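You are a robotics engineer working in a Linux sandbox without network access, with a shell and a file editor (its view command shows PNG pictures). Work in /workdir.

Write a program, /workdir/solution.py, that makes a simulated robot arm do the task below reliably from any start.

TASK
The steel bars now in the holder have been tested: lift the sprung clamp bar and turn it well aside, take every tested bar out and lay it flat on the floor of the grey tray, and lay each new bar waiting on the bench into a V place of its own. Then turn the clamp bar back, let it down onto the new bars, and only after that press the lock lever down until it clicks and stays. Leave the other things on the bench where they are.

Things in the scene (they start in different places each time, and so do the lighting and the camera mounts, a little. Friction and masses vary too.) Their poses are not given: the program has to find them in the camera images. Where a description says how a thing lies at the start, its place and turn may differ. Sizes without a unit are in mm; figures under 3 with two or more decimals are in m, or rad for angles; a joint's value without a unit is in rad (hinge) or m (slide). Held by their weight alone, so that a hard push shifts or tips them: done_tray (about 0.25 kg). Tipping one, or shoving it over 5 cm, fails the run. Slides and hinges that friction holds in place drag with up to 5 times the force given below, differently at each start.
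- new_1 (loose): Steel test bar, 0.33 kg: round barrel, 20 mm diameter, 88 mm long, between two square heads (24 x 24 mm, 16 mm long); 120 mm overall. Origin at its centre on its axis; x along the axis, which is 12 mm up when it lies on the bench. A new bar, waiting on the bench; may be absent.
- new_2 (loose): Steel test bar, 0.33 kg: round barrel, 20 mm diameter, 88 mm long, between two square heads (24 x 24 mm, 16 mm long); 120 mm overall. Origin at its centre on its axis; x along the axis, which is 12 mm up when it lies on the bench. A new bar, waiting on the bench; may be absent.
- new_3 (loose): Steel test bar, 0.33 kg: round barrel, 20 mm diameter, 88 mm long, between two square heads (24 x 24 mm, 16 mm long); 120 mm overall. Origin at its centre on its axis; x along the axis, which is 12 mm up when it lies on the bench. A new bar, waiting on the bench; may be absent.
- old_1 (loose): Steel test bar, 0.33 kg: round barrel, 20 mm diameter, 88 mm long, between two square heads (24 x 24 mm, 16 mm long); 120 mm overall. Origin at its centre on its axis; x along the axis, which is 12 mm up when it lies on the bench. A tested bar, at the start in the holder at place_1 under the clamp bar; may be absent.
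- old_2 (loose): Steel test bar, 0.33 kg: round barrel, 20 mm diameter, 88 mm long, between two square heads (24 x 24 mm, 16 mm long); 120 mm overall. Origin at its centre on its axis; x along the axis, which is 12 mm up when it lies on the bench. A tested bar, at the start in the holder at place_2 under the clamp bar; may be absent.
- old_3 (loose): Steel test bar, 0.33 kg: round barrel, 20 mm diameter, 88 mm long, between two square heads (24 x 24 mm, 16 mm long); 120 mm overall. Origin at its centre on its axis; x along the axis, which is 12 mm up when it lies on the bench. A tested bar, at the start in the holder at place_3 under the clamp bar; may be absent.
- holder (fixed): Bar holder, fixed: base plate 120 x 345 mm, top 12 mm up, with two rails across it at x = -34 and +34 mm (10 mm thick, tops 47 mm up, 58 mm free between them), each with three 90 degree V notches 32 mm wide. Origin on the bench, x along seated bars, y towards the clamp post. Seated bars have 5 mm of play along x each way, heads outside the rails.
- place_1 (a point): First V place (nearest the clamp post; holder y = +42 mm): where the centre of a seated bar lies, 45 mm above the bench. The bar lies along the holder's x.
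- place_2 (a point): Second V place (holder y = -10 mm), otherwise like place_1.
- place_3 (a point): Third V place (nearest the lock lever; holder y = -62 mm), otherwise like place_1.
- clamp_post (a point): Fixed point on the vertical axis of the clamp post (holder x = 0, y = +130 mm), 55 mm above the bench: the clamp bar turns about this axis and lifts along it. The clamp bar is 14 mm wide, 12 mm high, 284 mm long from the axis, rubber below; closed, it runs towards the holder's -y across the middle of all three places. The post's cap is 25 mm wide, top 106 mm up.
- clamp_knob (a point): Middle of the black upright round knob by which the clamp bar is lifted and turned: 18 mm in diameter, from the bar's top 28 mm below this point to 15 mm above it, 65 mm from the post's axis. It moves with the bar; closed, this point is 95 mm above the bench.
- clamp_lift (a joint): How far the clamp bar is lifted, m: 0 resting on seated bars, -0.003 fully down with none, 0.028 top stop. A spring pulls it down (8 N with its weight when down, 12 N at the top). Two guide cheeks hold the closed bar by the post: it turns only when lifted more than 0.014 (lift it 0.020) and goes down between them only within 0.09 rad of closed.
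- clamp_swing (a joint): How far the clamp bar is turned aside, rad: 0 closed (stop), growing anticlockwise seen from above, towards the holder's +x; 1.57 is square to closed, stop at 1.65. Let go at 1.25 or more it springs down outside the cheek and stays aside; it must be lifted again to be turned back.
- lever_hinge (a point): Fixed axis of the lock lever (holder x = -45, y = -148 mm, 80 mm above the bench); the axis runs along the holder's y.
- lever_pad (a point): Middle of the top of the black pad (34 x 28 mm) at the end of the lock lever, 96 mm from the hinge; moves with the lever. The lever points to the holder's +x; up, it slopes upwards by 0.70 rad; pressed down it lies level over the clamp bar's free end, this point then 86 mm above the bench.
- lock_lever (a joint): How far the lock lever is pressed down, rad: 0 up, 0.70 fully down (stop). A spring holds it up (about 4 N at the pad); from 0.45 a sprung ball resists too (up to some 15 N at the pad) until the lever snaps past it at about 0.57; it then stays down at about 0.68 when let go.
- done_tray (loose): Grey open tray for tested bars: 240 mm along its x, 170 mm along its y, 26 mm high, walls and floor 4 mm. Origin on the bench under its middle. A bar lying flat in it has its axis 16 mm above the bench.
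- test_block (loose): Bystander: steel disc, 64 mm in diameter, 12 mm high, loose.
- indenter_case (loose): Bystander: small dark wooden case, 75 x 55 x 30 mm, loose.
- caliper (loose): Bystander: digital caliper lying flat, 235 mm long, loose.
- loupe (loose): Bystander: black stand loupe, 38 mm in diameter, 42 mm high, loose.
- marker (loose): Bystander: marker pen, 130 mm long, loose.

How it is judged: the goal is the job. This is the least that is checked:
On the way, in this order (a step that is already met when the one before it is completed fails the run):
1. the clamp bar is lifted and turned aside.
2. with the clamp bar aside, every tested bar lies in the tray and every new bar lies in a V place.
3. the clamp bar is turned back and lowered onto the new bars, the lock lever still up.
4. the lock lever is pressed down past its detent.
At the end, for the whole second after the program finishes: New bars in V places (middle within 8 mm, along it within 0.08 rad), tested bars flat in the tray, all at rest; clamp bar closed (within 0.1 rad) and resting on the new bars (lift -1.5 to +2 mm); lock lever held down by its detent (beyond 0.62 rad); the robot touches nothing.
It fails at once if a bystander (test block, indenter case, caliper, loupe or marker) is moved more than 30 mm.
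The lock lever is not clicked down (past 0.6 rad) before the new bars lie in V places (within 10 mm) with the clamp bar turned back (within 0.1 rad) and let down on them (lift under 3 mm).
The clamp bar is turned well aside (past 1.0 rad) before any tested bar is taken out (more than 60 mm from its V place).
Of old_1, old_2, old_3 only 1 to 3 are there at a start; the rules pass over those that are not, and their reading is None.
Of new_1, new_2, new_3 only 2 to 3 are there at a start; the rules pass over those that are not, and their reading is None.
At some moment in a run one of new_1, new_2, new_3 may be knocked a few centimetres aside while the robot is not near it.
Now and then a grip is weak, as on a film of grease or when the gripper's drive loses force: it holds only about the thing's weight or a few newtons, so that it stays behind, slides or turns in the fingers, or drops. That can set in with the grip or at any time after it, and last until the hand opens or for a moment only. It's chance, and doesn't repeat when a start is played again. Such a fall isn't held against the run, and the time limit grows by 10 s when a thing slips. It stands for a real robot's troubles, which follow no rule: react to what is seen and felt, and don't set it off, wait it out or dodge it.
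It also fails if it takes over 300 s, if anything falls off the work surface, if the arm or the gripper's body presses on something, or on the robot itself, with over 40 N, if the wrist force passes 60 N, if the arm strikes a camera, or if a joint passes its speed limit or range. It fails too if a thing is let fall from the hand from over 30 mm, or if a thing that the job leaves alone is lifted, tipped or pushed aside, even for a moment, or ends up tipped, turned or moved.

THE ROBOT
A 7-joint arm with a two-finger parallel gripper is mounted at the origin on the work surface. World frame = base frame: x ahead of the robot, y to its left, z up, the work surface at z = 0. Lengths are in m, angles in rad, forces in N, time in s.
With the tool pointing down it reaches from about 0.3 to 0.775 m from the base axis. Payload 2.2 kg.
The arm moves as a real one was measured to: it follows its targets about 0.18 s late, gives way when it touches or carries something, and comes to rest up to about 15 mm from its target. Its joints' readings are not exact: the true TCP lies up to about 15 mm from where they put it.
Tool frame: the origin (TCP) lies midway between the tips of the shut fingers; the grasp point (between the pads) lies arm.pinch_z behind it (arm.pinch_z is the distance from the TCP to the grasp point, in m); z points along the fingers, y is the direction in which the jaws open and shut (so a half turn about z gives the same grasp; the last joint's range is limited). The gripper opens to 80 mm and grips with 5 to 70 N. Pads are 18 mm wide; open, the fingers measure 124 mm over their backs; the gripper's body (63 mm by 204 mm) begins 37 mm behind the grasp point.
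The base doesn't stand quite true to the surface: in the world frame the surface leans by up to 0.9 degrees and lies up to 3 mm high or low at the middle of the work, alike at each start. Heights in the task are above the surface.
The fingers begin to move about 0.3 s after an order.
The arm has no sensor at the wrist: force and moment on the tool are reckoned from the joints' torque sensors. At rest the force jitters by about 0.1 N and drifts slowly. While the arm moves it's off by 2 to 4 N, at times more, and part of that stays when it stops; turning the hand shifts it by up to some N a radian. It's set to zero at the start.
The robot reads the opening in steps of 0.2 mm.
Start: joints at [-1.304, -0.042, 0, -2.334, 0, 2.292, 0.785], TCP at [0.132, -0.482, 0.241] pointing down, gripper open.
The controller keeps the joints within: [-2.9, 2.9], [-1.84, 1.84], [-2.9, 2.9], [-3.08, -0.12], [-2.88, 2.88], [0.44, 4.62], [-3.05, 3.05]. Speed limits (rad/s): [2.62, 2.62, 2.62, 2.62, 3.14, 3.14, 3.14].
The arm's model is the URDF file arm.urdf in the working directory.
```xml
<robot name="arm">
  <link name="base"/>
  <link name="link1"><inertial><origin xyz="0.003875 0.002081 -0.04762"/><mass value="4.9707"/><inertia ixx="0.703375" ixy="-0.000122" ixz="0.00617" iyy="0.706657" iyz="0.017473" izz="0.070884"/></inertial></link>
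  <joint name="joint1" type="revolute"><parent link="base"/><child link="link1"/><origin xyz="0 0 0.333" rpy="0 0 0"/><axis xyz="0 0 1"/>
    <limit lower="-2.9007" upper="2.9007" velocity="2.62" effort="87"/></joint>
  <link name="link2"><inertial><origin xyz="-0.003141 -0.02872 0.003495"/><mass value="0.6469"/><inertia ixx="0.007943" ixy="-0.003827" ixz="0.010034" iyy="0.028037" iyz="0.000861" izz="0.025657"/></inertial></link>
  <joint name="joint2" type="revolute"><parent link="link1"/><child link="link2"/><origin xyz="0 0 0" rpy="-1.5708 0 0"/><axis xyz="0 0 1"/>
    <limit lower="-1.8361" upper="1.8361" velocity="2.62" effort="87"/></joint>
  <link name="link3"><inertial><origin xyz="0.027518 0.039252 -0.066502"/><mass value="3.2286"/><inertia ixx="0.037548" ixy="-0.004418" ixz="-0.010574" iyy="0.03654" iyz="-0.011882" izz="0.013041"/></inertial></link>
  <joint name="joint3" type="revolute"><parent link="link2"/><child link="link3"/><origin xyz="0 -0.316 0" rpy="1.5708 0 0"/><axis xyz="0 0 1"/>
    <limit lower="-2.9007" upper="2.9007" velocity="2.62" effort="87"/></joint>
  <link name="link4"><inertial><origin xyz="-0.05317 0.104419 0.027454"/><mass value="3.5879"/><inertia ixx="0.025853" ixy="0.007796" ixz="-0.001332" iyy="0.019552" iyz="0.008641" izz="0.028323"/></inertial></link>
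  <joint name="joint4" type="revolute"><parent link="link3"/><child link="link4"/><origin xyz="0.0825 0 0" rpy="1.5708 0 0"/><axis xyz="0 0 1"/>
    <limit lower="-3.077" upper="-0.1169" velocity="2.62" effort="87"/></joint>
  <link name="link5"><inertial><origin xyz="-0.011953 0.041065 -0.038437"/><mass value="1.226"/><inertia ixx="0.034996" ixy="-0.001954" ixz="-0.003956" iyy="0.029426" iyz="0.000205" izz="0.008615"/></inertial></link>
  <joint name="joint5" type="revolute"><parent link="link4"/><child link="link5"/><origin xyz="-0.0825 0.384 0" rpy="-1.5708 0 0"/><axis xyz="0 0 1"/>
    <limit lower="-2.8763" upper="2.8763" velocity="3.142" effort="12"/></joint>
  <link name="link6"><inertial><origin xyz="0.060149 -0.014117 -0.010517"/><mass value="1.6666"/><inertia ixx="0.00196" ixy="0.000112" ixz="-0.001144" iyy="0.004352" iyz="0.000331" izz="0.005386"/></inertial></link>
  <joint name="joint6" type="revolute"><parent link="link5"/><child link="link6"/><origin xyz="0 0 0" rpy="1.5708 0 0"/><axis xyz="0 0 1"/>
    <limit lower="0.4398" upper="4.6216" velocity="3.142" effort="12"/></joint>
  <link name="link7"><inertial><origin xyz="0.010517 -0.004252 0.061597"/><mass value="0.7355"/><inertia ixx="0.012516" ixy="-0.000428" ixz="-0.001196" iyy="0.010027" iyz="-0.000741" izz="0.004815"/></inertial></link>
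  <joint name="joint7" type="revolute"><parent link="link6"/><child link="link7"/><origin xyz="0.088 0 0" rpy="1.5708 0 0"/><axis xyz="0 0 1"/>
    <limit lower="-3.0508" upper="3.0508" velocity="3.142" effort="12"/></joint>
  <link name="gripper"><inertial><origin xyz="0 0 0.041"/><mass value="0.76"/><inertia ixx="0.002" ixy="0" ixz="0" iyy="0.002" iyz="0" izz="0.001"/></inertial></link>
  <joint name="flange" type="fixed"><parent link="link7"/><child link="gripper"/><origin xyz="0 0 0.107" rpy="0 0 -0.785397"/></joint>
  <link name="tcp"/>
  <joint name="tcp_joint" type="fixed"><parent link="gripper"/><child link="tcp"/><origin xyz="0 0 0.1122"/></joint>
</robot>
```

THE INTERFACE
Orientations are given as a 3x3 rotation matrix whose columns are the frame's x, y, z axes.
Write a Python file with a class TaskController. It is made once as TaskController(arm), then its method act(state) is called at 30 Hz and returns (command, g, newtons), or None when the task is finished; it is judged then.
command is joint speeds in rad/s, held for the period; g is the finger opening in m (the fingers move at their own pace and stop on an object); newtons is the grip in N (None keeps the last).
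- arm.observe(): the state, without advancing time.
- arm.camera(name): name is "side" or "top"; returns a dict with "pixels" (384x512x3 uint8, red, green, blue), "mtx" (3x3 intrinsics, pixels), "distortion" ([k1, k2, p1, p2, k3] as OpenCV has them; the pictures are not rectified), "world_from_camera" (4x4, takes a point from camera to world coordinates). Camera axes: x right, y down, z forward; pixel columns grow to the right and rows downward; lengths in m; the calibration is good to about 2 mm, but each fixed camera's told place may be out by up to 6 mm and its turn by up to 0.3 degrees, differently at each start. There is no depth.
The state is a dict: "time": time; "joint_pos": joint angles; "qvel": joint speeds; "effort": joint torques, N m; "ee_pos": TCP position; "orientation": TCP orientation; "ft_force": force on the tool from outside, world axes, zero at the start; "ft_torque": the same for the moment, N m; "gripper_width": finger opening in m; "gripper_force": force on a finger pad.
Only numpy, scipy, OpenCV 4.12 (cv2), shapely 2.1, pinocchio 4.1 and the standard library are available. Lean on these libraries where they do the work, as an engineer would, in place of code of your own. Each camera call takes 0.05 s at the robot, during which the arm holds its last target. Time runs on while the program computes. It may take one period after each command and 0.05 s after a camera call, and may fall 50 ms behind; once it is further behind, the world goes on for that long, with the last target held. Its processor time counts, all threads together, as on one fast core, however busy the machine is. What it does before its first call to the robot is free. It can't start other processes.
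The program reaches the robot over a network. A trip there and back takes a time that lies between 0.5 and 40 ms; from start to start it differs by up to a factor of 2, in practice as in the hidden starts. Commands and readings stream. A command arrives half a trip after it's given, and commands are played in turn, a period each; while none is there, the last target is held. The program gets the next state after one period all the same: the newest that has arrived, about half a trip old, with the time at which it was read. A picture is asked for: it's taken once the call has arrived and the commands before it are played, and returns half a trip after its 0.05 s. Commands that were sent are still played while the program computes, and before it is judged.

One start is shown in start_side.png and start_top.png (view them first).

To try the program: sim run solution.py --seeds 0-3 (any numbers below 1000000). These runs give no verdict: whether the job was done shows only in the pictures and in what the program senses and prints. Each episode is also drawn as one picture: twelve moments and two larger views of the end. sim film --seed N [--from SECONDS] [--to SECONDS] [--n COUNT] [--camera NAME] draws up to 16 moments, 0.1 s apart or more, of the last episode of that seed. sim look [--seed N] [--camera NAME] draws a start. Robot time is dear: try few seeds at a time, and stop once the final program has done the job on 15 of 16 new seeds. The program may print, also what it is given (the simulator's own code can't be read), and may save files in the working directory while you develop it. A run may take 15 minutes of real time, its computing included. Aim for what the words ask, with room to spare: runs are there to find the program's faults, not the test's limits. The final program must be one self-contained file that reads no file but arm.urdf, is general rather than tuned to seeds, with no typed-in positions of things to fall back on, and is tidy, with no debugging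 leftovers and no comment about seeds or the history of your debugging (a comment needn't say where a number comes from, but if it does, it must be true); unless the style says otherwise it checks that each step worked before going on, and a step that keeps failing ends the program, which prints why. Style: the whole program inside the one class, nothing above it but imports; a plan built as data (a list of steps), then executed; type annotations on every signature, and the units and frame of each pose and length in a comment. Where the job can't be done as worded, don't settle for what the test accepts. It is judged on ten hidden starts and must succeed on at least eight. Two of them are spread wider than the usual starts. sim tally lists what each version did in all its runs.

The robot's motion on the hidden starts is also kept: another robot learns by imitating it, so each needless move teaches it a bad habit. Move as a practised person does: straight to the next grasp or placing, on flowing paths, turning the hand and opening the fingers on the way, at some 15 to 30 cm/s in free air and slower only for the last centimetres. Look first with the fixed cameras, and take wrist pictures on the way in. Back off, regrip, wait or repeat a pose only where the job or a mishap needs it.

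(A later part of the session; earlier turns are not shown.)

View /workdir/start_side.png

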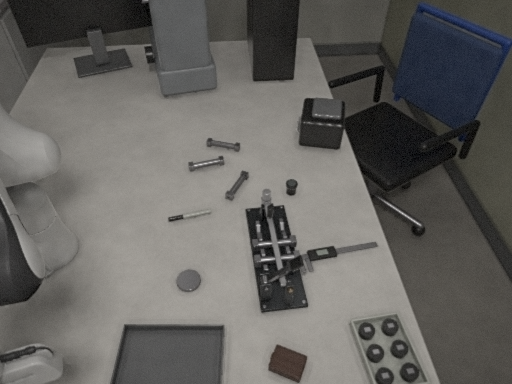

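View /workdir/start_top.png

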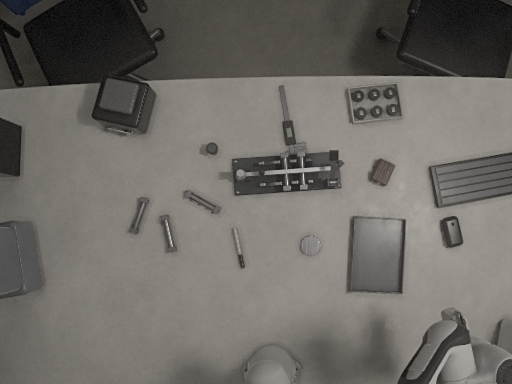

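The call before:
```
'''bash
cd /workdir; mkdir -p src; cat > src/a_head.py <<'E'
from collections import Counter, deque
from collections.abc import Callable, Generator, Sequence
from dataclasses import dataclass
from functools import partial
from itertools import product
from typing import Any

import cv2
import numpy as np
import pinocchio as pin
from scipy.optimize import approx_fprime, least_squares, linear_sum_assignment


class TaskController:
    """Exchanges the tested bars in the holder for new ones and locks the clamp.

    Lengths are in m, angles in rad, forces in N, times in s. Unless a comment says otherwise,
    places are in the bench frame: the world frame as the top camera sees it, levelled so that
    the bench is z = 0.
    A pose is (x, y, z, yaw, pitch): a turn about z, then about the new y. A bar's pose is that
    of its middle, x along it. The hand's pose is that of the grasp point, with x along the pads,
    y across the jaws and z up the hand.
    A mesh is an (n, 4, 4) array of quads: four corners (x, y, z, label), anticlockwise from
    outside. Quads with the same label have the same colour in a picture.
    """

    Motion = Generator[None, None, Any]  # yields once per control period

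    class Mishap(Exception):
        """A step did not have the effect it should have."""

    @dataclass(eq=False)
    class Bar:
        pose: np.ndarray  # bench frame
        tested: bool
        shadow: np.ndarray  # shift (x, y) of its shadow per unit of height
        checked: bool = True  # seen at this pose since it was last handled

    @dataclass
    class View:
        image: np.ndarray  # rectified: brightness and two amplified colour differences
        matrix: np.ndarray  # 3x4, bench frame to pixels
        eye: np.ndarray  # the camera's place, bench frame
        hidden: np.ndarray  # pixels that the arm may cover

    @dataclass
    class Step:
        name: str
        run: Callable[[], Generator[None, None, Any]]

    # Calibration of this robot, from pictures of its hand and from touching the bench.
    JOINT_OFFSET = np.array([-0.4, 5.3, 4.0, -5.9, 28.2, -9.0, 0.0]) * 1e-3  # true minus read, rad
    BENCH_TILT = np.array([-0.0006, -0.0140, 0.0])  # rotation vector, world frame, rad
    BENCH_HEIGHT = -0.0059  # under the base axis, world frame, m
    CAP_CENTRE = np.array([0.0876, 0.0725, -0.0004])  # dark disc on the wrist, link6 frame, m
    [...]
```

```text
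0 [ 0.56  -0.062] -0.083 [ 2.891 93.307 93.806] [-6.494 -4.866  0.     3.323  0.   ] tray [ 0.45  -0.372  0.    -0.13   0.   ] [ 0.885 -2.522  0.    40.384  0.   ]
    1.63 gain 0.81 0.89 [0.406 0.312 0.394] [-0.09   0.306] [ 1.4 -0.5  0.8] [-2.6  3.8 10.4]
    1.41 gain 0.82 0.91 [0.564 0.397 1.1  ] [-0.624  0.611] [ 6.9 -5.6 53.1] [ 4.6 -3.9 43.4]
    1.21 gain 0.71 nan [ 0.571 -0.543  0.142] [-0.984  0.395] [ 4.3 -2.  10.7] [0. 0. 0.]
    1.12 gain 0.60 0.77 [0.398 0.065 0.309] [-0.547 -0.185] [ 12.   -2.4 -83.5] [-9.1  5.6 -9.8]
    1.09 gain 0.84 0.77 [ 0.797 -0.042  0.145] [-0.758 -0.336] [ 2.4  0.7 14.3] [-6.3 -1.8 12.3]
    1.01 gain 0.45 nan [ 0.419 -0.587  0.224] [-0.352  0.788] [  0.4  -9.8 -37.5] [0. 0. 0.]
    0.92 gain 0.29 -0.00 [ 0.343 -0.347  1.423] [-0.57  -0.142] [  5.9   6.8 -16.6] [-1.4 -1.9  1.8]
    0.88 gain 0.79 nan [ 0.497 -0.47   3.031] [-0.614 -0.18 ] [ 0.5  1.7 20.3] [0. 0. 0.]
    0.87 gain 0.56 0.64 [ 0.534 -0.384  1.439] [ 0.997 -0.85 ] [-16.4   4.5  -0.8] [-0.6 -3.9 82.5]
    0.81 gain 0.66 0.31 [ 0.407 -0.29   3.002] [ 0.792 -0.147] [ 4.5  0.7 -8.9] [ 1.  -1.1 -1.9]
    0.77 gain 0.73 0.66 [ 0.676 -0.277  0.629] [-1.855  1.141] [ 21.  -14.7 -25.6] [-2.8 -3.2 -8.4]
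    0.76 gain 0.31 0.41 [ 0.446 -0.296 -0.129] [0.159 0.048] [   2.4   -2.5 -129.4] [ -0.2  -0.6 -31.3]
    0.74 gain 0.58 nan [ 0.378 -0.454  3.004] [-0.781 -0.307] [ 8.4 -1.6 -7. ] [0. 0. 0.]
    0.69 gain 0.70 0.76 [ 0.698 -0.304  0.628] [ 1.065 -1.336] [ -6.6  18.  -26.3] [-7.3  0.3 75.3]
    0.62 gain 0.45 nan [ 0.396 -0.438 -0.131] [0.843 1.392] [   2.7    2.4 -262.3] [0. 0. 0.]
    0.62 gain 0.51 0.34 [ 0.51  -0.304 -0.103] [-0.834  0.044] [   8.5   -5.3 -233.9] [ -2.3  -1.7 -49.6]
    0.60 gain 0.49 0.54 [ 0.506 -0.38   1.489] [0.091 0.551] [ 0.1 -0.  48.6] [ 0.3 -2.9 -0.4]
    0.59 gain 0.23 0.67 [ 0.565 -0.428  1.339] [0.389 0.848] [  1.2 -13.5 161.1] [  1.4   1.6 175.3]
    0.58 gain 0.64 0.46 [ 0.369 -0.352  1.405] [-1.155 -0.674] [   6.5    4.6 -166.3] [  4.1  -0.3 -12.4]
    0.57 gain 0.56 0.43 [ 0.695 -0.05   0.133] [0.752 1.333] [ -1.6 -19.3   1.8] [-1.2 -6.8 27.2]
    0.56 gain 0.51 0.48 [ 0.515 -0.304 -0.113] [-0.408 -0.072] [ -12.7    5.4 -112.6] [ -5.   -0.9 -22.5]
    0.55 gain 0.31 nan [ 0.427 -0.461  3.002] [-0.034 -0.545] [-1.8  2.4 -9. ] [0. 0. 0.]
    0.55 gain 0.47 0.65 [ 0.695 -0.074  0.   ] [ 0.55 -0.55] [-4.  4.  0.] [  1.6  -1.7 156.3]
    0.54 gain 0.67 0.45 [ 0.698 -0.272  2.321] [1.091 1.177] [-15.2 -17.2 -35.6] [ -0.6  -4.5 -27.9]
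    0.53 gain 0.40 0.32 [ 0.45  -0.296  3.015] [ 1.156 -0.313] [-19.2  -5.9 265.9] [ -0.8  -1.2 -36.8]
    0.51 gain 0.62 0.51 [ 0.424 -0.36   1.477] [ 1.537 -1.348] [-13.7   7.3  37.6] [-2.7  0.9 90.6]
    0.51 gain 0.49 nan [ 0.438 -0.462  3.   ] [0.588 0.154] [-15.6  -6.6 381.9] [0. 0. 0.]
   t [0.03  0.579 0.159 0.334 2.024]
1 [ 0.459 -0.01 ] -0.094 [83.04   4.064 86.048] [  5.896 -14.478   0.     -5.146   0.   ] tray [ 0.413 -0.324  0.     0.027  0.   ] [  2.46    2.182   0.    -12.054   0.   ]
    1.51 gain 0.87 0.89 [0.528 0.366 2.002] [-0.29   0.192] [ 9.1 -0.2 38.3] [-3.6 -6.   0.1]
    1.49 gain 0.90 0.89 [0.681 0.205 1.992] [-0.357  0.34 ] [  10.    -5.5 -102.4] [-8.8  3.1  4. ]
    1.49 gain 0.76 0.88 [0.464 0.275 1.693] [-0.42   0.242] [ 8.1 -1.3 -9. ] [-0.2 -3.   7.4]
    1.17 gain 0.84 nan [ 0.571 -0.532  0.151] [-0.891 -0.94 ] [   3.4   -0.8 -111.2] [0. 0. 0.]
    1.17 gain 0.84 0.90 [0.778 0.008 2.97 ] [-0.624  0.068] [  0.5  -0.6 -40.3] [-0.6  1.2 35.1]
    1.08 gain 0.58 0.83 [0.336 0.065 0.068] [0.462 0.069] [ 0.1 -1.5 68.4] [-2.1  6.8  0.8]
    1.05 gain 0.62 nan [ 0.417 -0.571  0.195] [-0.323  1.446] [ 12.2 -20.6  63.7] [0. 0. 0.]
    0.96 gain 0.48 0.05 [ 0.303 -0.314  1.605] [-0.104 -1.119] [  2.    1.8 -97. ] [ 1.6 -6.2 -1.5]
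    0.88 gain 0.55 0.33 [ 0.463 -0.246  0.084] [-0.774 -0.126] [ 14.1  -0.7 -47.1] [ -1.4  -7.3 -55. ]
    0.86 gain 0.38 0.27 [ 0.408 -0.252  0.063] [ 0.756 -0.872] [-9.  -5.8 63.1] [ -1.2  -3.  -36.4]
    0.79 gain 0.36 0.17 [ 0.45  -0.402  0.016] [ 0.606 -0.128] [  -0.7    7.8 -245.6] [ 1.9 -0.7 18.2]
    0.74 gain 0.37 -0.46 [0.476 0.156 3.038] [-0.039 -0.066] [ 6.   1.1 27.3] [-1.7  2.1 -8. ]
    0.74 gain -0.32 0.59 [ 0.372 -0.263  0.333] [5.487 1.69 ] [ -0.1 -19.2 -60. ] [   5.3   -2.7 -184.7]
    0.69 gain 0.60 0.59 [ 0.353 -0.319  1.651] [ 1.474 -0.546] [-9.7  2.3 79.9] [ -4.9  -1.4 107.3]
    0.69 gain -0.22 0.65 [ 0.494 -0.399  0.353] [-0.238 -0.411] [ 11.9   6.6 -39.9] [ -2.4  -4.9 109.6]
    0.68 gain 0.76 0.62 [ 0.667 -0.253  2.753] [1.034 4.003] [-11.8 -22.1   4.6] [-1.6 -2.7 49.1]
    0.65 gain -0.12 0.27 [ 0.393 -0.398  0.01 ] [-0.029 -0.381] [-2.9  4.3  9.6] [ -0.9   2.1 -15.2]
    0.61 gain 0.56 0.77 [ 0.534 -0.353  1.631] [ 1.276 -0.372] [ -6.5  13.8 -71.1] [  0.8  11.4 -25.9]
    0.61 gain 0.66 0.49 [ 0.513 -0.316  1.613] [-0.965 -0.522] [ -4.6  10.6 -88.7] [  1.7  -5.8 -15. ]
    0.60 gain 0.31 0.38 [ 0.363 -0.398  0.004] [-0.496 -0.202] [3.3 6.7 3.6] [  0.1   2.1 -72.3]
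    0.60 gain 0.50 nan [ 0.433 -0.481  1.779] [-1.145 -0.474] [14.2 -4.8 77.2] [0. 0. 0.]
    0.58 gain -0.11 0.27 [ 0.413 -0.395  3.083] [ 0.484 -0.255] [ -9.4   7.8 202.8] [-1.2  2.5 -8.4]
    0.57 gain 0.47 0.37 [ 0.488 -0.22   2.995] [-0.084  0.01 ] [  3.7  12.6 115.7] [-1.3 -1.4 86.5]
    0.57 gain -1.65 -3.97 [ 0.316 -0.236  2.723] [ 0.494 -0.761] [-13.8   6.7 -26.3] [ -1.4  -6.5 -58.6]
    0.55 gain 0.55 0.71 [0.678 0.025 3.   ] [-0.167 -0.508] [  1.   18.1 250.7] [ 0.3 -2.2 -6.3]
    0.54 gain 0.51 nan [ 0.393 -0.484  1.743] [-1.211 -0.567] [16.1 -2.1 41.4] [0. 0. 0.]
    0.54 gain 0.50 0.48 [ 0.418 -0.321  1.666] [-0.055  0.545] [  1.6   1.  -35.6] [-0.2 -6.2 11.8]
    0.53 gain 0.70 0.55 [ 0.655 -0.28   2.711] [ 0.835 -2.069] [ 10.8  18.2 -38.2] [ -0.6  -0.5 -11.2]
    0.53 gain 0.67 nan [ 0.52  -0.469  2.049] [-1.851 -0.924] [ 18.9  -0.8 216.1] [0. 0. 0.]
    0.53 gain -0.01 nan [ 0.342 -0.424  3.159] [ 0.057 -0.375] [  6.5  -6.9 410.1] [0. 0. 0.]
    0.51 gain 0.50 0.45 [0.682 0.034 2.975] [0.809 0.301] [ -1.9 -16.9 -35.9] [  1.1  -6.3 -12.7]
    0.51 gain 0.48 nan [ 0.535 -0.538  0.429] [0.953 0.261] [  2.6 -10.8 -94.9] [0. 0. 0.]
   t [0.018 0.518 0.142 0.451 2.489]
2 [ 0.625 -0.029] -0.163 [80.667 76.011 76.593] [-1.326  1.056  0.     2.665  0.   ] tray [ 0.531 -0.354  0.     0.017  0.   ] [ -0.219  -2.55    0.    -21.952   0.   ]
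    1.70 gain 0.84 0.94 [0.373 0.379 0.099] [-0.003 -0.23 ] [ -5.8  -1.9 -31.4] [ 5.5  7.1 -7.5]
    1.45 gain 0.93 0.95 [0.622 0.292 1.213] [-0.113 -0.562] [  3.6  -1.7 -95.5] [ 0.9 -0.2  7.9]
    1.43 gain 0.83 0.81 [0.44  0.23  1.549] [-1.137  0.436] [  5.4  -4.2 -22.2] [ 0.9  2.1 -7.9]
    1.28 gain 0.85 nan [ 0.566 -0.547  0.145] [ 0.852 -0.26 ] [-6.6 -3.9 13.9] [0. 0. 0.]
    1.12 gain 0.67 0.69 [0.417 0.059 2.751] [-0.482  0.207] [ 6.6 -2.9  1.8] [-0.5  3.1 -7.2]
    1.06 gain 0.63 nan [ 0.426 -0.584  0.204] [-0.417  1.513] [  8.4 -22.6  72.8] [0. 0. 0.]
    1.02 gain 0.37 0.50 [ 0.497 -0.289  0.037] [0.067 0.479] [-4.4 -6.5 37.3] [ -1.4  -1.9 -30.7]
    0.88 gain 0.55 0.43 [ 0.432 -0.35   1.534] [-0.067  0.444] [  3.    3.5 -36.4] [  0.9  -2.4 -17.6]
    0.87 gain 0.34 0.18 [ 0.49  -0.251  0.102] [-0.054 -0.393] [  10.    11.5 -159.3] [  -3.9   -1.3 -106.9]
    0.82 gain 0.42 nan [ 0.496 -0.455 -0.017] [-0.008  0.473] [  3.8  -5.1 -17.3] [0. 0. 0.]
    0.79 gain 0.50 0.56 [ 0.769 -0.141  2.604] [ 2.57  -3.592] [ -2.8  11.2 117. ] [ 3.6 -1.1 18.2]
    0.79 gain 0.46 0.50 [ 0.638 -0.352  1.544] [0.126 0.57 ] [ -1.2   1.7 -26.5] [-4.8 -6.8 38.9]
    0.74 gain 0.68 0.63 [ 0.727 -0.206 -0.011] [-0.219  0.411] [  1.1 -17.2 -11.4] [-0.3 -2.4 27.7]
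    0.71 gain 0.38 0.27 [ 0.592 -0.277  3.073] [-0.01   0.489] [ -2.9  -5.2 193.3] [-5.8 -2.7 53.3]
    0.67 gain 0.37 0.35 [ 0.482 -0.421  0.011] [ 0.063 -0.481] [  -0.3    4.7 -119.8] [ -1.4  -0.9 -22. ]
    0.62 gain 0.36 0.06 [ 0.402 -0.342  1.57 ] [ 0.368 -0.025] [ -3.4  -0.3 129.7] [-0.1  1.1 -7.7]
    0.59 gain 0.18 -0.25 [ 0.423 -0.372  1.587] [-0.113 -0.33 ] [  12.6    1.6 -245.9] [0. 0. 0.]
    0.58 gain 0.48 -0.41 [ 0.561 -0.44  -0.009] [-1.573 -0.978] [  18.5    8.  -140.3] [-2.4  1.2 12.5]
    0.57 gain 0.42 0.72 [ 0.725 -0.262  0.004] [-0.553 -0.536] [-1.4  5.1  4.5] [ 0.9  4.7 14.1]
    0.55 gain 0.46 0.32 [ 0.552 -0.42  -0.   ] [ 0.04  -0.646] [ 0.4  2.8 -0.1] [-2.6 -1.5  8.4]
    0.55 gain 0.19 0.12 [ 0.556 -0.279  0.031] [0.069 0.067] [-10.    2.  -99.7] [ -3.3   0.1 -14.2]
    0.53 gain 0.70 0.61 [ 0.7   -0.233  1.532] [0.205 0.379] [ 22.5  -5.2 -39.3] [ 1.8 -2.9 21.5]
    0.53 gain 0.41 0.54 [ 0.719 -0.284 -0.019] [ 0.135 -1.579] [  2.1   7.  -18.9] [ -0.6   2.5 -34.6]
    0.52 gain 0.48 0.48 [ 0.475 -0.357  1.586] [-0.046  0.524] [ 0.6  0.4 14.8] [-0.2 -5.1  4.1]
    0.52 gain 0.55 0.46 [ 0.783 -0.118  2.577] [-0.579  0.54 ] [ -7.3 -11.8 -40.6] [ 0.9 -4.5 17.8]
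    0.52 gain 0.39 0.12 [ 0.693 -0.127  1.267] [ 0.852 -0.892] [  8.4  -5.3 219.6] [ 0.4  4.7 50.8]
    0.51 gain 0.41 0.56 [ 0.584 -0.36   1.651] [-0.006  0.815] [  0.1 -11.8 -50.3] [ -0.4  -2.6 -61.3]
   t [0.013 0.392 0.114 0.312 1.674]
3 [ 0.487 -0.009] 0.033 [ 1.812  1.877 83.906] [ 2.568 -2.024  0.    -1.99   0.   ] tray [ 0.504 -0.397  0.     0.047  0.   ] [-3.824 -4.35   0.     8.285  0.   ]
    1.58 gain 0.87 0.94 [0.482 0.333 2.989] [-0.056 -0.416] [ -3.9  10.8 -21.5] [ 6.6 -4.9 40. ]
    1.51 gain 0.88 0.93 [0.563 0.223 2.944] [1.506 1.675] [ -4.8  -3.5 -67.1] [ 5.  -2.4 -0.2]
    1.29 gain 0.86 nan [ 0.56  -0.553  0.152] [ 1.102 -0.528] [-8.2 -2.2 21.4] [0. 0. 0.]
    1.22 gain 0.67 0.68 [ 0.347 -0.01   2.611] [-1.096  0.48 ] [ 16.6 -13.3  -7.3] [-0.3 -6.  -3.4]
    1.13 gain 0.51 0.23 [ 0.614 -0.396  1.617] [0.061 0.829] [ -2.5  -3.  -85. ] [ 0.9  4.5 35.9]
    1.13 gain 0.59 nan [ 0.417 -0.594  0.258] [-0.208  0.85 ] [ -5.  -14.6  -3.4] [0. 0. 0.]
    0.89 gain 0.78 0.79 [0.8   0.016 3.094] [-0.669 -0.046] [ 0.8  4.6 83.3] [ 3.  -1.   0.6]
    0.80 gain 0.60 -0.25 [0.482 0.159 0.038] [ 0.037 -0.115] [-0.9  3.1 38.2] [ -0.5   1.8 -17.5]
    0.76 gain 0.71 nan [ 0.548 -0.48   0.065] [-1.175 -0.369] [ 22.6   2.8 -66.2] [0. 0. 0.]
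    0.73 gain 0.65 0.70 [ 0.683 -0.264  0.494] [ 0.33  -0.099] [ -6.5  16.7 101.7] [-1.8  3.4 -4.1]
    0.72 gain 0.71 0.84 [ 0.67  -0.229  0.47 ] [0.032 0.017] [ 11.5 -17.3 -53.4] [ -3.2   5.  -14.1]
    0.72 gain 0.53 0.58 [ 0.468 -0.319  3.195] [-0.417 -0.231] [ -0.5  -1.7 184.1] [ 0.9  2.8 -6.6]
    0.72 gain 0.32 -0.11 [ 0.461 -0.255  1.21 ] [0.618 1.636] [ -3.6  -9.1 -99.3] [ -1.7  -0.7 -29.4]
    0.71 gain 0.41 0.44 [ 0.407 -0.404  1.594] [-0.031 -1.026] [ 5.3  7.2 22.8] [-0.   0.9  8.1]
    0.69 gain 0.67 nan [ 0.477 -0.486  0.042] [ 0.903 -0.125] [-14.8   0.3  42.2] [0. 0. 0.]
    0.69 gain 0.70 nan [ 0.44  -0.488  0.045] [1.444 0.263] [  4.6   1.1 -86. ] [0. 0. 0.]
    0.67 gain 0.55 0.58 [ 0.52  -0.317  3.191] [0.089 0.251] [ -1.2  -4.7 180.5] [-0.1  3.4 -3.3]
    0.62 gain 0.60 nan [ 0.509 -0.59   1.568] [-1.654  0.47 ] [ 18.3   1.8 259.4] [0. 0. 0.]
    0.61 gain 0.72 0.49 [ 0.553 -0.316  0.047] [-0.653 -0.169] [   3.4   -0.9 -214.8] [ 1.2  2.7 -2. ]
    0.61 gain 0.73 0.69 [ 0.447 -0.319  0.053] [-0.227  0.932] [   8.7   -2.3 -208.8] [0.9 1.1 3.7]
    0.60 gain 0.71 0.71 [ 0.382 -0.387  1.606] [-0.019 -1.084] [   3.6    5.  -226.8] [ 0.4  6.9 31. ]
    0.56 gain 0.78 nan [ 0.579 -0.553  3.293] [-0.296  1.724] [-12.8 -15.2 412.9] [0. 0. 0.]
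    0.55 gain 0.53 0.47 [ 0.514 -0.386  1.58 ] [-1.089 -0.748] [6.8 7.1 9.1] [  4.5   2.5 -34.8]
    0.54 gain -2.07 -1.47 [ 0.636 -0.387  1.912] [-0.241  0.756] [  6.2 -16.7 -51.8] [  -7.   -10.4 -135.5]
    0.53 gain 0.41 nan [ 0.465 -0.477  3.176] [-0.018 -0.931] [ -2.5   3.  296. ] [0. 0. 0.]
   t [0.013 0.41  0.119 0.324 1.576]
4 [0.461 0.149] 0.049 [85.829 77.679 65.461] [ 0.658 -4.246  0.     2.981  0.   ] tray [ 0.346 -0.239  0.    -0.1    0.   ] [ 2.905 -1.016  0.     0.784  0.   ]
    1.51 gain 0.89 0.83 [0.634 0.36  1.469] [-1.053 -0.034] [ 3.5  2.6 29.3] [-4.5  0.2 31.7]
    1.44 gain 0.97 0.97 [0.436 0.387 0.409] [0.768 0.256] [ 3.3  0.7 16.1] [-3.3  0.1 -4.6]
    1.24 gain 0.85 nan [ 0.553 -0.546  0.129] [ 0.83  -0.247] [-2.2 -0.2 -2. ] [0. 0. 0.]
    1.10 gain 0.60 nan [ 0.41  -0.577  0.216] [-0.278  0.963] [  3.1 -19.  -45.8] [0. 0. 0.]
    1.08 gain 0.16 -0.71 [ 0.235 -0.229  1.465] [-2.371 -0.379] [ 2.8 -0.  25.6] [-0.5 -0.9  1.9]
    1.06 gain 0.30 0.40 [0.326 0.162 0.016] [-0.257  0.273] [ 4.5  0.1 16.4] [   4.3    0.1 -102.1]
    0.87 gain 0.21 0.72 [ 0.237 -0.254  1.519] [0.036 0.065] [  9.    4.3 -51.6] [ -1.7   6.7 -51.5]
    0.83 gain 0.75 0.66 [ 0.681 -0.254  0.767] [-0.781  1.185] [ 20.7 -14.7 -18.5] [-2.3 -1.6 36.8]
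    0.82 gain 0.68 0.71 [ 0.701 -0.279  0.695] [ 1.21  -1.388] [-16.3  13.6 -90.7] [-5.7 -0.9 -6.4]
    0.73 gain 0.64 0.51 [ 0.7   -0.251  2.4  ] [1.858 2.249] [-21.1 -13.4  43.6] [ -0.1  -5.5 -34.2]
    0.69 gain 0.44 0.41 [ 0.238 -0.207  1.457] [-0.244 -1.117] [  1.9 -12.3 148.4] [ 0.4 -2.7 10.1]
    0.68 gain 0.61 0.54 [0.704 0.044 0.111] [-0.851  0.113] [ -1.6 -13.6 -19.7] [-0.1 -6.1 -1.5]
    0.61 gain 0.20 0.44 [ 0.302 -0.293 -0.021] [ 0.091 -0.274] [  11.1   15.9 -151.7] [  1.9   2.7 -98.7]
    0.60 gain 0.71 0.83 [ 0.47  -0.229  1.484] [0.185 1.152] [ -4.3 -17.4 175.3] [  2.7 -11.1   8.6]
    0.57 gain 0.61 0.52 [ 0.667 -0.283  2.299] [-1.124 -1.015] [ 17.5  14.1 -57.2] [ 3.5 -0.3 -1.5]
    0.55 gain 0.24 0.35 [ 0.445 -0.235  1.475] [ 0.416 -0.1  ] [ 0.   7.  35.6] [ -0.2 -11.   21.7]
    0.53 gain 0.49 0.60 [ 0.391 -0.317 -0.104] [ 0.742 -0.111] [  -4.2    4.5 -234.9] [0.9 0.2 2.2]
    0.51 gain -0.84 0.28 [ 0.335 -0.304  2.966] [-0.133  0.096] [-12.7  13.8 216.9] [-0.7  0.9 66.7]
    0.51 gain 0.18 0.68 [0.345 0.144 2.504] [0.402 0.672] [  -5.6   -6.8 -114.3] [ -4.8  -6.5 388.5]
    0.50 gain 0.22 -0.10 [ 0.299 -0.127 -0.102] [-0.615 -0.028] [  -3.9   16.1 -233.1] [ -8.    2.7 -18.3]
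   t [0.014 0.399 0.119 0.307 1.363]
5 [ 0.55  -0.017] 0.074 [73.997 74.634 75.205] [-0.273 -1.459  0.     5.919  0.   ] tray [ 0.354 -0.428  0.    -0.045  0.   ] [ -0.641  -4.67    0.    -13.847   0.   ]
    1.40 gain 0.94 0.93 [0.417 0.189 1.487] [ 0.134 -0.546] [  0.4  -0.3 -83.5] [-0.2  1.8 -2.1]
    1.33 gain 0.83 0.96 [0.498 0.231 2.261] [0.238 0.399] [ 1.  -8.9 36.1] [-2.6  8.4 -8.8]
    1.28 gain 0.74 nan [ 0.571 -0.543  0.141] [0.866 0.214] [ 7.1 -1.1 10. ] [0. 0. 0.]
    1.17 gain 0.61 0.81 [0.389 0.057 0.135] [-0.106  0.086] [-1.2 -5.2  3.7] [ 0.8 -9.  -6.8]
    1.14 gain 0.84 0.81 [ 0.791 -0.074  3.038] [-0.818 -0.041] [ 2.6  1.1 27.5] [ 1.6  1.  32.9]
    0.93 gain 0.56 nan [ 0.418 -0.579  0.193] [-0.374  1.365] [  6.1 -20.6  62.1] [0. 0. 0.]
    0.88 gain 0.49 0.63 [ 0.254 -0.413  1.516] [ 0.032 -1.07 ] [  4.7   7.3 -55.3] [  9.8  -0.2 177.8]
    0.86 gain 0.72 nan [ 0.408 -0.52  -0.056] [ 0.356 -1.399] [ -5.7   1.9 -55.9] [0. 0. 0.]
    0.84 gain 0.48 nan [ 0.387 -0.518  3.1  ] [-0.942  0.102] [ 5.2  2.2 89.4] [0. 0. 0.]
    0.84 gain 0.54 0.67 [ 0.701 -0.29  -0.03 ] [ 0.025 -0.06 ] [  1.8   6.5 -30. ] [ 0.6  4.2 -1.4]
    0.83 gain 0.63 nan [ 0.298 -0.513  3.094] [ 0.543 -0.391] [-8.1  3.8 83.3] [0. 0. 0.]
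< truncated lines 154-284 >
...0.4 2. ]
    1.27 gain 0.85 nan [ 0.575 -0.543  0.153] [-0.752 -0.705] [ 7.9 -1.8 21.7] [0. 0. 0.]
    1.04 gain 0.52 nan [ 0.417 -0.577  0.196] [-0.589  1.008] [  5.4 -18.   65. ] [0. 0. 0.]
    0.93 gain 0.52 0.54 [ 0.352 -0.376  1.549] [-0.107 -1.197] [   2.6   12.4 -152.5] [  2.2  -3.  -36.5]
    0.85 gain 0.35 0.15 [ 0.539 -0.319  2.85 ] [-1.285  1.132] [  6.   -4.3 -29.8] [-0.3 -5.8 66.1]
    0.82 gain 0.68 0.58 [ 0.693 -0.3    2.892] [ 0.936 -0.446] [-4.3 17.6 12.1] [ 1.8  0.5 -5.7]
    0.81 gain 0.60 nan [ 0.519 -0.486  0.007] [ 0.476 -0.238] [-9.3  2.9  6.8] [0. 0. 0.]
    0.80 gain 0.16 0.26 [ 0.403 -0.32   0.135] [5.12  0.277] [   4.5   -6.6 -257.4] [  7.3  -5.2 -90.9]
    0.79 gain 0.73 0.78 [ 0.581 -0.407  1.535] [-0.06  0.89] [  -5.6    7.3 -166.7] [ 3.6  6.9 40.8]
    0.78 gain 0.44 0.50 [ 0.563 -0.386  1.578] [ 0.119 -0.076] [-4.4 10.   7.5] [0.  1.  2.4]
    0.78 gain 0.30 nan [ 0.45 -0.49  0.  ] [ 0.581 -0.003] [-3.4 -1.2  0.1] [0. 0. 0.]
    0.77 gain 0.33 nan [ 0.482 -0.489  0.003] [ 0.723 -0.019] [-7.1 -0.3  3.2] [0. 0. 0.]
    0.74 gain 0.23 0.17 [ 0.426 -0.321  0.068] [ 1.435 -0.14 ] [-17.5   0.1  68.3] [  1.3  -5.9 -38. ]
    0.71 gain 0.75 0.61 [ 0.7   -0.265  2.974] [0.416 1.66 ] [ -2.3 -23.1 -37.2] [-0.2 -1.6 37.3]
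    0.68 gain 0.36 0.52 [ 0.497 -0.311  0.067] [0.017 0.021] [  -3.2    5.1 -195. ] [  1.    8.3 -69.5]
    0.67 gain 0.24 nan [ 0.426 -0.486  3.136] [-0.863  0.124] [  2.9  -2.6 256.4] [0. 0. 0.]
    0.67 gain 0.57 nan [ 0.402 -0.495  3.125] [0.156 0.242] [  4.1  -5.5 114.1] [0. 0. 0.]
    0.62 gain 0.54 0.58 [ 0.73  -0.286  1.584] [ 0.206 -1.033] [-14.4   4.3 143.8] [ -2.    0.2 -36.7]
    0.61 gain 0.48 0.54 [ 0.489 -0.397  1.597] [-0.017  0.563] [-0.  -0.8 26. ] [ 0.9 -2.4 33.1]
    0.59 gain 0.37 nan [ 0.478 -0.605  1.497] [0.463 1.435] [-13.9 -19.5 187.6] [0. 0. 0.]
    0.57 gain 0.05 -0.96 [ 0.469 -0.324  0.541] [1.077 0.478] [ -1.5  -7.9 148.6] [  0.3  -2.8 -16.5]
    0.54 gain 0.67 0.66 [ 0.674 -0.275  1.484] [-1.383  0.327] [23.5 -6.1 44.5] [ 2.8 -6.5 -9.1]
    0.52 gain 0.46 nan [ 0.435 -0.557  3.12 ] [ 1.945 -0.804] [ -2.5  -5.3 109. ] [0. 0. 0.]
    0.52 gain 0.56 0.42 [ 0.682 -0.002  0.107] [0.919 0.348] [ -5.5 -11.7 -23.5] [  2.4  -4.4 -10. ]
    0.52 gain 0.05 0.20 [ 0.36  -0.074  0.316] [1.226 0.273] [-11.5  -0.7 185. ] [  0.9  -3.  -73. ]
    0.52 gain 0.58 0.73 [ 0.414 -0.388  1.554] [-1.348 -0.85 ] [ 11.7   8.  -16.8] [ 4.8  4.1 -5.8]
    0.52 gain 0.48 0.55 [ 0.686 -0.031  0.146] [-0.254 -0.354] [ -4.    5.4 146.5] [  2.    0.3 -52.9]
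   t [0.013 0.424 0.116 0.321 1.967]
11 [ 0.434 -0.1  ] -0.185 [ 81.17   -1.376 103.308] [ 7.66  -0.161  0.     2.551  0.   ] tray [ 0.402 -0.416  0.     0.073  0.   ] [ 3.397  0.289  0.    34.209  0.   ]
    1.58 gain 0.85 0.91 [0.371 0.4   2.763] [-0.094 -0.422] [-0.5 10.6 13.9] [ 0.2  0.7 -8.5]
    1.49 gain 0.88 0.94 [0.27  0.32  0.948] [-0.109  0.568] [ 3.6 -2.2 32.1] [ -1.8   4.5 -18.2]
    1.32 gain 0.78 nan [ 0.57  -0.546  0.152] [-0.878  0.529] [ 8.7 -0.5 20.9] [0. 0. 0.]
    1.23 gain 0.62 nan [ 0.416 -0.586  0.212] [-0.395  0.682] [  8.2 -12.4 -49.7] [0. 0. 0.]
    0.96 gain 0.56 0.75 [0.396 0.087 0.368] [-1.095 -0.422] [ 21.2   7.2 -24.9] [  2.8   3.1 -45.2]
    0.95 gain 0.80 0.88 [ 0.77  -0.001  2.883] [-0.729  0.184] [ 3.5 -0.1  3.3] [ 0.5  2.2 15.6]
    0.92 gain 0.02 -0.05 [ 0.292 -0.415  1.631] [-0.582 -0.425] [  1.9   2.7 -70.4] [-0.1 -0.8  3.2]
    0.79 gain 0.74 0.38 [ 0.536 -0.437  1.662] [-0.181 -0.035] [  6.6   6.8 -39.5] [ 3.5  0.4 40.4]
    0.78 gain 0.20 0.27 [ 0.531 -0.396  1.649] [-0.461 -0.694] [ 3.4  5.6 78. ] [ 0.6  0.7 11.2]
    0.78 gain 0.71 0.81 [ 0.679 -0.235  0.095] [ 0.725 -0.068] [  1.3 -19.1  95. ] [ 0.1  3.6 23.8]
    0.77 gain 0.20 nan [ 0.465 -0.479  3.183] [-0.04 -0.45] [  6.1   6.3 172.7] [0. 0. 0.]
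    0.69 gain 0.52 -0.25 [ 0.47  -0.311  3.142] [-0.43  -0.039] [ 10.2   1.6 131.2] [-2.7 -0.6 61.9]
    0.67 gain -0.09 nan [ 0.413 -0.49   0.077] [-0.057 -0.416] [  -4.6    3.6 -184.5] [0. 0. 0.]
    0.66 gain 0.71 0.62 [ 0.685 -0.269  0.088] [-0.674 -0.249] [  3.1  20.9 -42.7] [-2.   0.  17.3]
    0.64 gain -0.14 nan [ 0.376 -0.492  0.066] [-0.101 -0.4  ] [-4.6  6.1 66. ] [0. 0. 0.]
    0.62 gain 0.05 nan [ 0.347 -0.495  0.053] [-0.127 -0.46 ] [  6.2   6.9 -78. ] [0. 0. 0.]
    0.61 gain 0.33 0.66 [ 0.303 -0.394  1.689] [-0.084  0.346] [  12.5   -2.8 -274.4] [  0.1  -7.7 -17. ]
    0.61 gain -0.14 -2.14 [ 0.405 -0.333  0.115] [0.946 1.151] [  -8.8  -12.9 -278. ] [  5.3  -2.8 -40.7]
    0.60 gain 0.53 0.59 [0.671 0.03  2.893] [0.667 1.37 ] [  -3.3  -15.9 -117.7] [ 1.6 -5.7 34.4]
    0.60 gain 0.42 0.23 [ 0.402 -0.405  1.562] [0.867 0.215] [  -8.2    2.9 -139.3] [ 1.7  0.4 34. ]
    0.59 gain 0.53 0.56 [ 0.712 -0.254  1.738] [0.041 0.889] [-15.5  -9.6  36.5] [-2.7 -3.4 30. ]
    0.57 gain 0.18 0.34 [ 0.449 -0.339  0.063] [-0.031  0.006] [  5.4   0.8 -68.3] [ 2.8 -3.1  4.6]
    0.55 gain 0.14 0.24 [ 0.324 -0.311  0.19 ] [-2.083 -0.961] [  -3.3   16.  -333.2] [  -7.4   -0.1 -146.3]
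    0.52 gain 0.46 nan [ 0.497 -0.583  1.559] [-0.484 -1.127] [ 10.8   2.1 -11.3] [0. 0. 0.]
   t [0.013 0.561 0.125 0.331 1.533]
12 [0.611 0.002] -0.132 [105.898 103.391 117.079] [-5.952 -2.736  0.     7.08   0.   ] tray [ 0.375 -0.392  0.     0.095  0.   ] [  1.32   -3.087   0.    -14.647   0.   ]
    1.69 gain 0.82 nan [ 0.574 -0.53   0.141] [-0.554 -0.389] [ 8.6 -0.7 10.2] [0. 0. 0.]
    1.47 gain 0.88 0.94 [0.419 0.241 2.468] [-0.184  0.924] [ -2.7  -7.6 -19.1] [-2.1  0.6 -0.2]
    1.41 gain 0.69 0.96 [0.447 0.45  0.875] [ 0.518 -0.543] [ -5.    9.4 -41.5] [ 0.4 -2.2  8.7]
    1.36 gain 0.72 nan [ 0.414 -0.572  0.244] [-0.052  0.054] [  0.7   0.2 -17.3] [0. 0. 0.]
    1.25 gain 0.72 0.57 [0.408 0.024 2.994] [-1.254  0.198] [ 24.4  -2.6 -17.1] [  1.8  -0.1 -12.1]
    1.15 gain 0.24 0.83 [0.611 0.249 2.217] [-0.742  1.04 ] [ 1.7 -1.6 -8.7] [ -0.1   6.3 109.6]
    1.01 gain 0.44 nan [ 0.378 -0.467  0.092] [-0.167 -0.38 ] [ -1.1   2.1 -38.5] [0. 0. 0.]
    0.98 gain 0.48 nan [ 0.341 -0.471  0.086] [-0.306 -0.396] [-0.6  3.1 85.6] [0. 0. 0.]
    0.96 gain 0.55 nan [ 0.442 -0.462  0.103] [-0.128 -0.36 ] [  9.5   0.3 103.4] [0. 0. 0.]
    0.91 gain 0.51 nan [ 0.325 -0.472  0.089] [-1.095 -0.246] [ 12.7   2.5 -41.4] [0. 0. 0.]
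    0.88 gain 0.66 0.70 [ 0.674 -0.249  2.93 ] [0.491 0.887] [ -5.5 -13.  -81. ] [ 1.5 -4.8 23.5]
    0.84 gain -0.13 0.34 [ 0.266 -0.394  1.675] [ 0.441 -0.58 ] [ -0.    2.2 -26.9] [ 0.8 -0.  34. ]
    0.75 gain 0.77 -0.38 [ 0.312 -0.307  0.105] [ 0.622 -0.193] [ -8.7  -0.7 104.8] [-0.1 -0.1  1.2]
    0.70 gain 0.65 -0.39 [ 0.37  -0.3    0.098] [ 0.546 -0.211] [  -2.1   -0.1 -163.5] [-1.7 -0.6  3. ]
    0.66 gain 0.64 -0.18 [ 0.392 -0.297  3.233] [ 0.678 -0.243] [ -6.8  -1.3 222.1] [ 3.7  0.2 18.4]
    0.65 gain 0.76 0.43 [ 0.42  -0.298  0.095] [0.971 0.399] [ -12.5   -4.  -166.7] [2.4 2.6 1.6]
    0.63 gain 0.52 0.58 [0.777 0.058 0.385] [0.589 0.875] [   0.2  -12.5 -138.8] [ -1.8 -10.2 -52.6]
    0.61 gain 0.85 0.30 [ 0.294 -0.287  0.11 ] [ 0.262 -1.2  ] [   1.5   19.5 -152.2] [-7.1 -2.8 27.1]
    0.61 gain 0.10 0.57 [ 0.272 -0.41   1.561] [-0.207  0.326] [  7.5  12.9 121. ] [ 1.7  3.8 39.8]
    0.59 gain 0.68 0.63 [ 0.67  -0.292  2.927] [-0.682 -0.053] [  6.7  20.4 -84.1] [-1.3  0.7 12.5]
    0.53 gain 0.07 0.50 [ 0.373 -0.386  1.597] [-0.546  0.195] [ 3.8 -2.3 25.9] [ 4.3  5.7 22.6]
    0.51 gain 0.13 0.22 [ 0.743  0.06  -0.029] [0.66  0.219] [ -6.6  -2.8 -28.7] [ -5.8   2.6 -72.6]
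   t [0.012 0.415 0.118 0.316 1.603]
13 [ 0.581 -0.073] 0.004 [77.78   4.857  1.96 ] [-8.856 -4.4    0.     3.249  0.   ] tray [ 0.391 -0.427  0.    -0.016  0.   ] [ 2.084 -2.681  0.    15.242  0.   ]
    1.42 gain 0.94 0.92 [0.614 0.384 2.262] [-0.073 -0.438] [-0.7 -3.2 36.4] [  0.3  -0.5 -11.8]
    1.39 gain 0.85 0.91 [0.312 0.369 2.555] [0.454 0.684] [ -4.7  -5.6 -62.8] [ -1.1  -1.8 -22.3]
    1.37 gain 0.89 0.88 [0.51  0.397 2.522] [0.094 0.537] [-2.3 -5.2 34.5] [  1.1   0.8 -25.2]
    1.13 gain 0.75 nan [ 0.567 -0.545  0.148] [0.668 1.739] [-2.7 -4.  17.5] [0. 0. 0.]
    1.03 gain 0.64 0.71 [0.375 0.096 0.143] [-1.156 -0.165] [16.4 -0.6 12.1] [-1.9 -1.3 26.7]
    0.99 gain 0.58 nan [ 0.423 -0.579  0.215] [-0.783  1.978] [  5.6 -20.6  84.5] [0. 0. 0.]
    0.98 gain 0.65 0.71 [ 0.713 -0.301  2.868] [-0.716  0.017] [  2.9  14.6 -11.6] [-0.3  3.4 -5.4]
    0.87 gain 0.35 0.66 [ 0.287 -0.425  1.579] [-0.083  0.765] [1.6 1.  8. ] [1.4 0.6 9.8]
    0.80 gain 0.76 nan [ 0.324 -0.53   3.135] [0.04  0.013] [  5.7 -11.8 124.4] [0. 0. 0.]
    0.79 gain 0.31 -0.24 [0.579 0.095 0.013] [ 0.048 -0.282] [ 2.7  5.1 12.7] [ 0.8 -0.5  5.2]
    0.74 gain 0.44 nan [ 0.448 -0.526  0.036] [-0.513  0.181] [-1.6 -6.8 35.6] [0. 0. 0.]
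    0.74 gain 0.52 nan [ 0.367 -0.516 -0.005] [1.338 0.084] [-8.1  0.1 -5.2] [0. 0. 0.]
    0.73 gain 0.60 nan [ 0.336 -0.515 -0.017] [0.769 0.072] [ -9.    0.6 -17.4] [0. 0. 0.]
    0.71 gain 0.57 0.25 [ 0.341 -0.351  3.145] [0.145 0.055] [  3.8   0.1 134. ] [  0.9  -0.  -12.3]
    0.67 gain 0.57 nan [ 0.406 -0.514 -0.006] [0.636 0.012] [   0.2    2.8 -137.3] [0. 0. 0.]
    0.65 gain 0.57 0.51 [ 0.484 -0.417  1.552] [ 0.612 -0.616] [ -8.3   8.6 -18.5] [  4.4   5.7 174. ]
    0.64 gain 0.38 0.31 [ 0.436 -0.353 -0.016] [0.076 0.139] [  -7.2   -6.9 -277.4] [0.6 1.5 5.7]
    0.64 gain 0.77 0.61 [ 0.72  -0.262  2.906] [-0.048  0.067] [ -4.2 -23.9  26.5] [-0.1  1.9 -8.5]
    0.59 gain 0.60 0.53 [ 0.34  -0.417  1.612] [ 1.103 -0.822] [-8.4  5.9 41.1] [  5.3   8.2 173.8]
    0.57 gain 0.35 0.56 [ 0.463 -0.326  3.112] [-0.279 -0.2  ] [ -5.8   8.3 232.5] [-9.3 -0.3 17.8]
    0.56 gain 0.44 0.31 [ 0.405 -0.351 -0.024] [0.144 0.08 ] [ -2.9  -0.3 -24.1] [-0.4 -0.2 13.4]
    0.55 gain 0.56 0.61 [ 0.396 -0.418  1.616] [ 1.242 -0.749] [-12.2   5.1  45.6] [  2.8   5.8 149.1]
    0.54 gain 0.38 0.55 [ 0.45  -0.426  1.491] [0.051 0.482] [-1.   0.4 50.6] [ 2.9 -1.8 49.9]
    0.53 gain 0.53 0.66 [ 0.751 -0.02   3.06 ] [-0.338 -0.776] [  0.5  17.  180.2] [ -0.9  -0.5 -12.7]
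    0.51 gain 0.36 0.45 [ 0.261 -0.393  1.547] [-1.18  -1.556] [-10.3   6.2 238.1] [ 1.1 -1.9 52.8]
   t [0.02  0.54  0.118 0.34  1.544]
14 [0.638 0.059] -0.193 [83.574 86.851 84.715] [  0.034 -12.759   0.     -2.28    0.   ] tray [ 0.534  0.161  0.    -0.212  0.   ] [ -1.474   2.233   0.    -41.294   0.   ]
    1.51 gain 0.89 0.95 [0.443 0.193 1.14 ] [-0.637  0.378] [  5.9  -4.2 -38.4] [ 1.5 -0.3  2.3]
    1.48 gain 0.93 0.96 [0.527 0.417 3.045] [-0.54  0.31] [-1.9  0.6 34.4] [-0.5 -1.8 11.3]
    1.44 gain 0.94 0.97 [0.619 0.289 2.86 ] [-0.476  0.387] [  1.4   1.8 -20.3] [-0.7 -1.1 11.3]
    1.36 gain 0.87 nan [ 0.555 -0.548  0.158] [ 0.898 -0.091] [-5.6 -5.5 27. ] [0. 0. 0.]
    1.14 gain 0.60 nan [ 0.414 -0.584  0.225] [-0.131  0.631] [ -5.5 -13.3 -37.2] [0. 0. 0.]
    1.05 gain 0.45 0.58 [0.417 0.018 2.478] [-0.502  0.379] [ 9.  -6.2 -9.5] [ -0.6   7.7 -80.2]
    0.97 gain 0.82 0.92 [ 0.613 -0.395  1.719] [-0.215  1.668] [   0.1  -19.  -113.8] [ 3.   7.6 26. ]
    0.87 gain 0.78 0.75 [ 0.606 -0.347  1.742] [-0.278  1.937] [ -0.7 -10.2  40.5] [ 2.6  1.  17.5]
    0.82 gain 0.68 0.63 [ 0.663 -0.209  0.467] [-0.474  0.805] [  3.7 -14.5 -56.8] [ 1.9 -0.7 27.7]
    0.79 gain 0.87 nan [ 0.561 -0.457  0.185] [-1.081 -0.473] [ 26.5   8.  -76.8] [0. 0. 0.]
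    0.78 gain 0.82 nan [ 0.573 -0.454  0.19 ] [-0.847 -0.479] [ 5.1  5.6 58.7] [0. 0. 0.]
    0.77 gain 0.74 0.94 [ 0.613 -0.395  1.715] [ 0.179 -1.056] [-8.2  8.7 12.9] [ 2.8 13.5 34.5]
    0.72 gain 0.65 0.66 [ 0.378 -0.376  1.709] [-0.719 -0.063] [6.  0.5 7. ] [ 1.2  3.5 32.6]
    0.70 gain 0.88 nan [ 0.467 -0.474  0.161] [ 1.138 -0.037] [-26.6  -1.5  30. ] [0. 0. 0.]
    0.67 gain 0.51 0.53 [0.579 0.188 1.337] [ 0.22  -0.597] [-11.1   6.  159.3] [ 1.7 -4.7 44.1]
    0.67 gain 0.71 0.68 [ 0.68  -0.238  0.379] [ 0.616 -1.582] [-15.9  17.9 -13.9] [-1.1  1.7 21.2]
    0.67 gain 0.75 0.70 [ 0.447 -0.313  0.179] [-0.7    0.979] [ -3.3  -6.7 179.4] [ 3.1 -4.9 -4.1]
    0.62 gain 0.70 0.86 [ 0.386 -0.424  1.752] [-0.528  1.496] [  5.3 -20.1 -81.1] [ 2.   5.3 21.6]
    0.60 gain 0.30 nan [ 0.47  -0.597  1.625] [0.297 0.6  ] [ -9.1 -10.9 -77.1] [0. 0. 0.]
    0.58 gain 0.79 nan [ 0.449 -0.491  3.281] [0.591 0.849] [  1.  -12.9 270.7] [0. 0. 0.]
    0.57 gain 0.60 0.49 [0.765 0.042 0.074] [0.831 0.561] [  4.7 -13.9 -56.4] [ 1.1 -5.7 -3.6]
    0.56 gain 0.49 0.46 [0.527 0.198 2.834] [-0.306 -1.275] [  5.3  11.8 -46.2] [ -3.2   4.  -40.2]
    0.56 gain 0.60 nan [ 0.376 -0.446  1.841] [1.047 0.746] [-8.2 -8.6  7.9] [0. 0. 0.]
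    0.51 gain 0.52 0.68 [ 0.397 -0.32   0.465] [0.789 0.274] [-12.  -10.6  72.4] [  4.5   0.6 -83.2]
   t [0.015 0.472 0.129 0.329 1.588]
15 [ 0.47  -0.027] -0.17 [90.132 -2.327 -2.071] [-1.423 -5.266  0.    -2.45   0.   ] tray [ 0.371 -0.353  0.     0.004  0.   ] [ -0.167  -0.107   0.    -35.029   0.   ]
    1.57 gain 0.91 0.89 [0.627 0.239 0.009] [-0.31   0.567] [ 6.3 -4.3  9.2] [-1.5 -0.3 -4.1]
    1.37 gain 0.80 0.96 [0.324 0.392 1.672] [-0.336 -0.397] [  6.3   4.5 -29.4] [ 3.3 -8.7  9.7]
    1.35 gain 0.92 0.96 [0.599 0.315 2.81 ] [-0.297  0.547] [ 0.9 -3.8 61. ] [-1.  -0.8 -8.9]
    1.31 gain 0.61 nan [ 0.418 -0.578  0.22 ] [0.298 2.253] [ -2.   -7.3 -42. ] [0. 0. 0.]
    1.28 gain 0.76 nan [ 0.566 -0.539  0.166] [-0.974  0.546] [ 0.7 -6.6 34.8] [0. 0. 0.]
    1.02 gain 0.43 0.62 [ 0.438  0.208 -0.011] [-0.001  0.011] [ -0.3   0.6 -11.5] [   1.6    1.6 -161.4]
    1.01 gain 0.81 0.86 [0.802 0.017 0.082] [-0.787  0.07 ] [  3.9  -4.6 -48.5] [-2.7  1.2 12.2]
    0.85 gain 0.13 0.31 [ 0.481 -0.351  1.566] [ 0.821 -0.111] [-4.6  0.1 -4.8] [ 1.  -1.6  5.5]
    0.79 gain -1.79 nan [ 0.345 -0.431 -0.003] [-0.055 -0.473] [ 0.   4.  -3.3] [0. 0. 0.]
    0.78 gain 0.30 0.60 [ 0.268 -0.365  1.64 ] [-0.578  1.457] [  1.4 -10.6  68.7] [ -0.5   7.8 -81.4]
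    0.77 gain 0.69 0.65 [ 0.649 -0.249  3.048] [0.329 0.847] [ -3.7 -16.8  37.6] [ 1.  -0.5 37.5]
    0.77 gain -1.05 nan [ 0.375 -0.432 -0.008] [-0.034 -0.455] [ 0.3  3.5 -8.2] [0. 0. 0.]
    0.75 gain -0.09 nan [ 0.308 -0.431 -0.011] [-0.226 -0.429] [  5.2   4.3 -11.1] [0. 0. 0.]
    0.74 gain -0.43 nan [ 0.415 -0.428 -0.007] [-0.048 -0.38 ] [-2.   3.5 -6.9] [0. 0. 0.]
    0.59 gain 0.57 0.58 [ 0.375 -0.162  1.521] [-1.021 -1.198] [  3.2  15.1 -50.1] [ -9.1  -3.7 165.7]
    0.56 gain 0.53 0.30 [ 0.432 -0.273 -0.018] [-0.226  0.041] [ -2.8  -9.4 -17.7] [ 0.7 -8.3 -1.9]
    0.55 gain 0.39 -6.76 [ 0.412 -0.269  3.147] [-0.036  0.533] [  5.6  -5.  136.3] [ 1.7 -2.7 -6.3]
    0.54 gain 0.29 0.48 [ 0.641 -0.022  1.569] [0.535 0.576] [-3.8 -3.8 -1.6] [ 0.9  2.7 28.6]
    0.53 gain -1.52 nan [ 0.433 -0.42   2.973] [ 1.278 -0.417] [-10.1  12.6 223.8] [0. 0. 0.]
    0.52 gain 0.41 0.41 [ 0.481 -0.325  1.573] [ 1.428 -0.23 ] [  -5.5    0.2 -128.4] [ 0.3 -8.2 -2.2]
    0.52 gain 0.37 nan [ 0.381 -0.497  1.921] [-1.25  -0.834] [16.9  4.1 88.6] [0. 0. 0.]
    0.51 gain 0.45 nan [ 0.424 -0.509  1.721] [ 0.108 -0.994] [-0.8 -9.  19.7] [0. 0. 0.]
   t [0.018 0.506 0.134 0.351 1.185]
```

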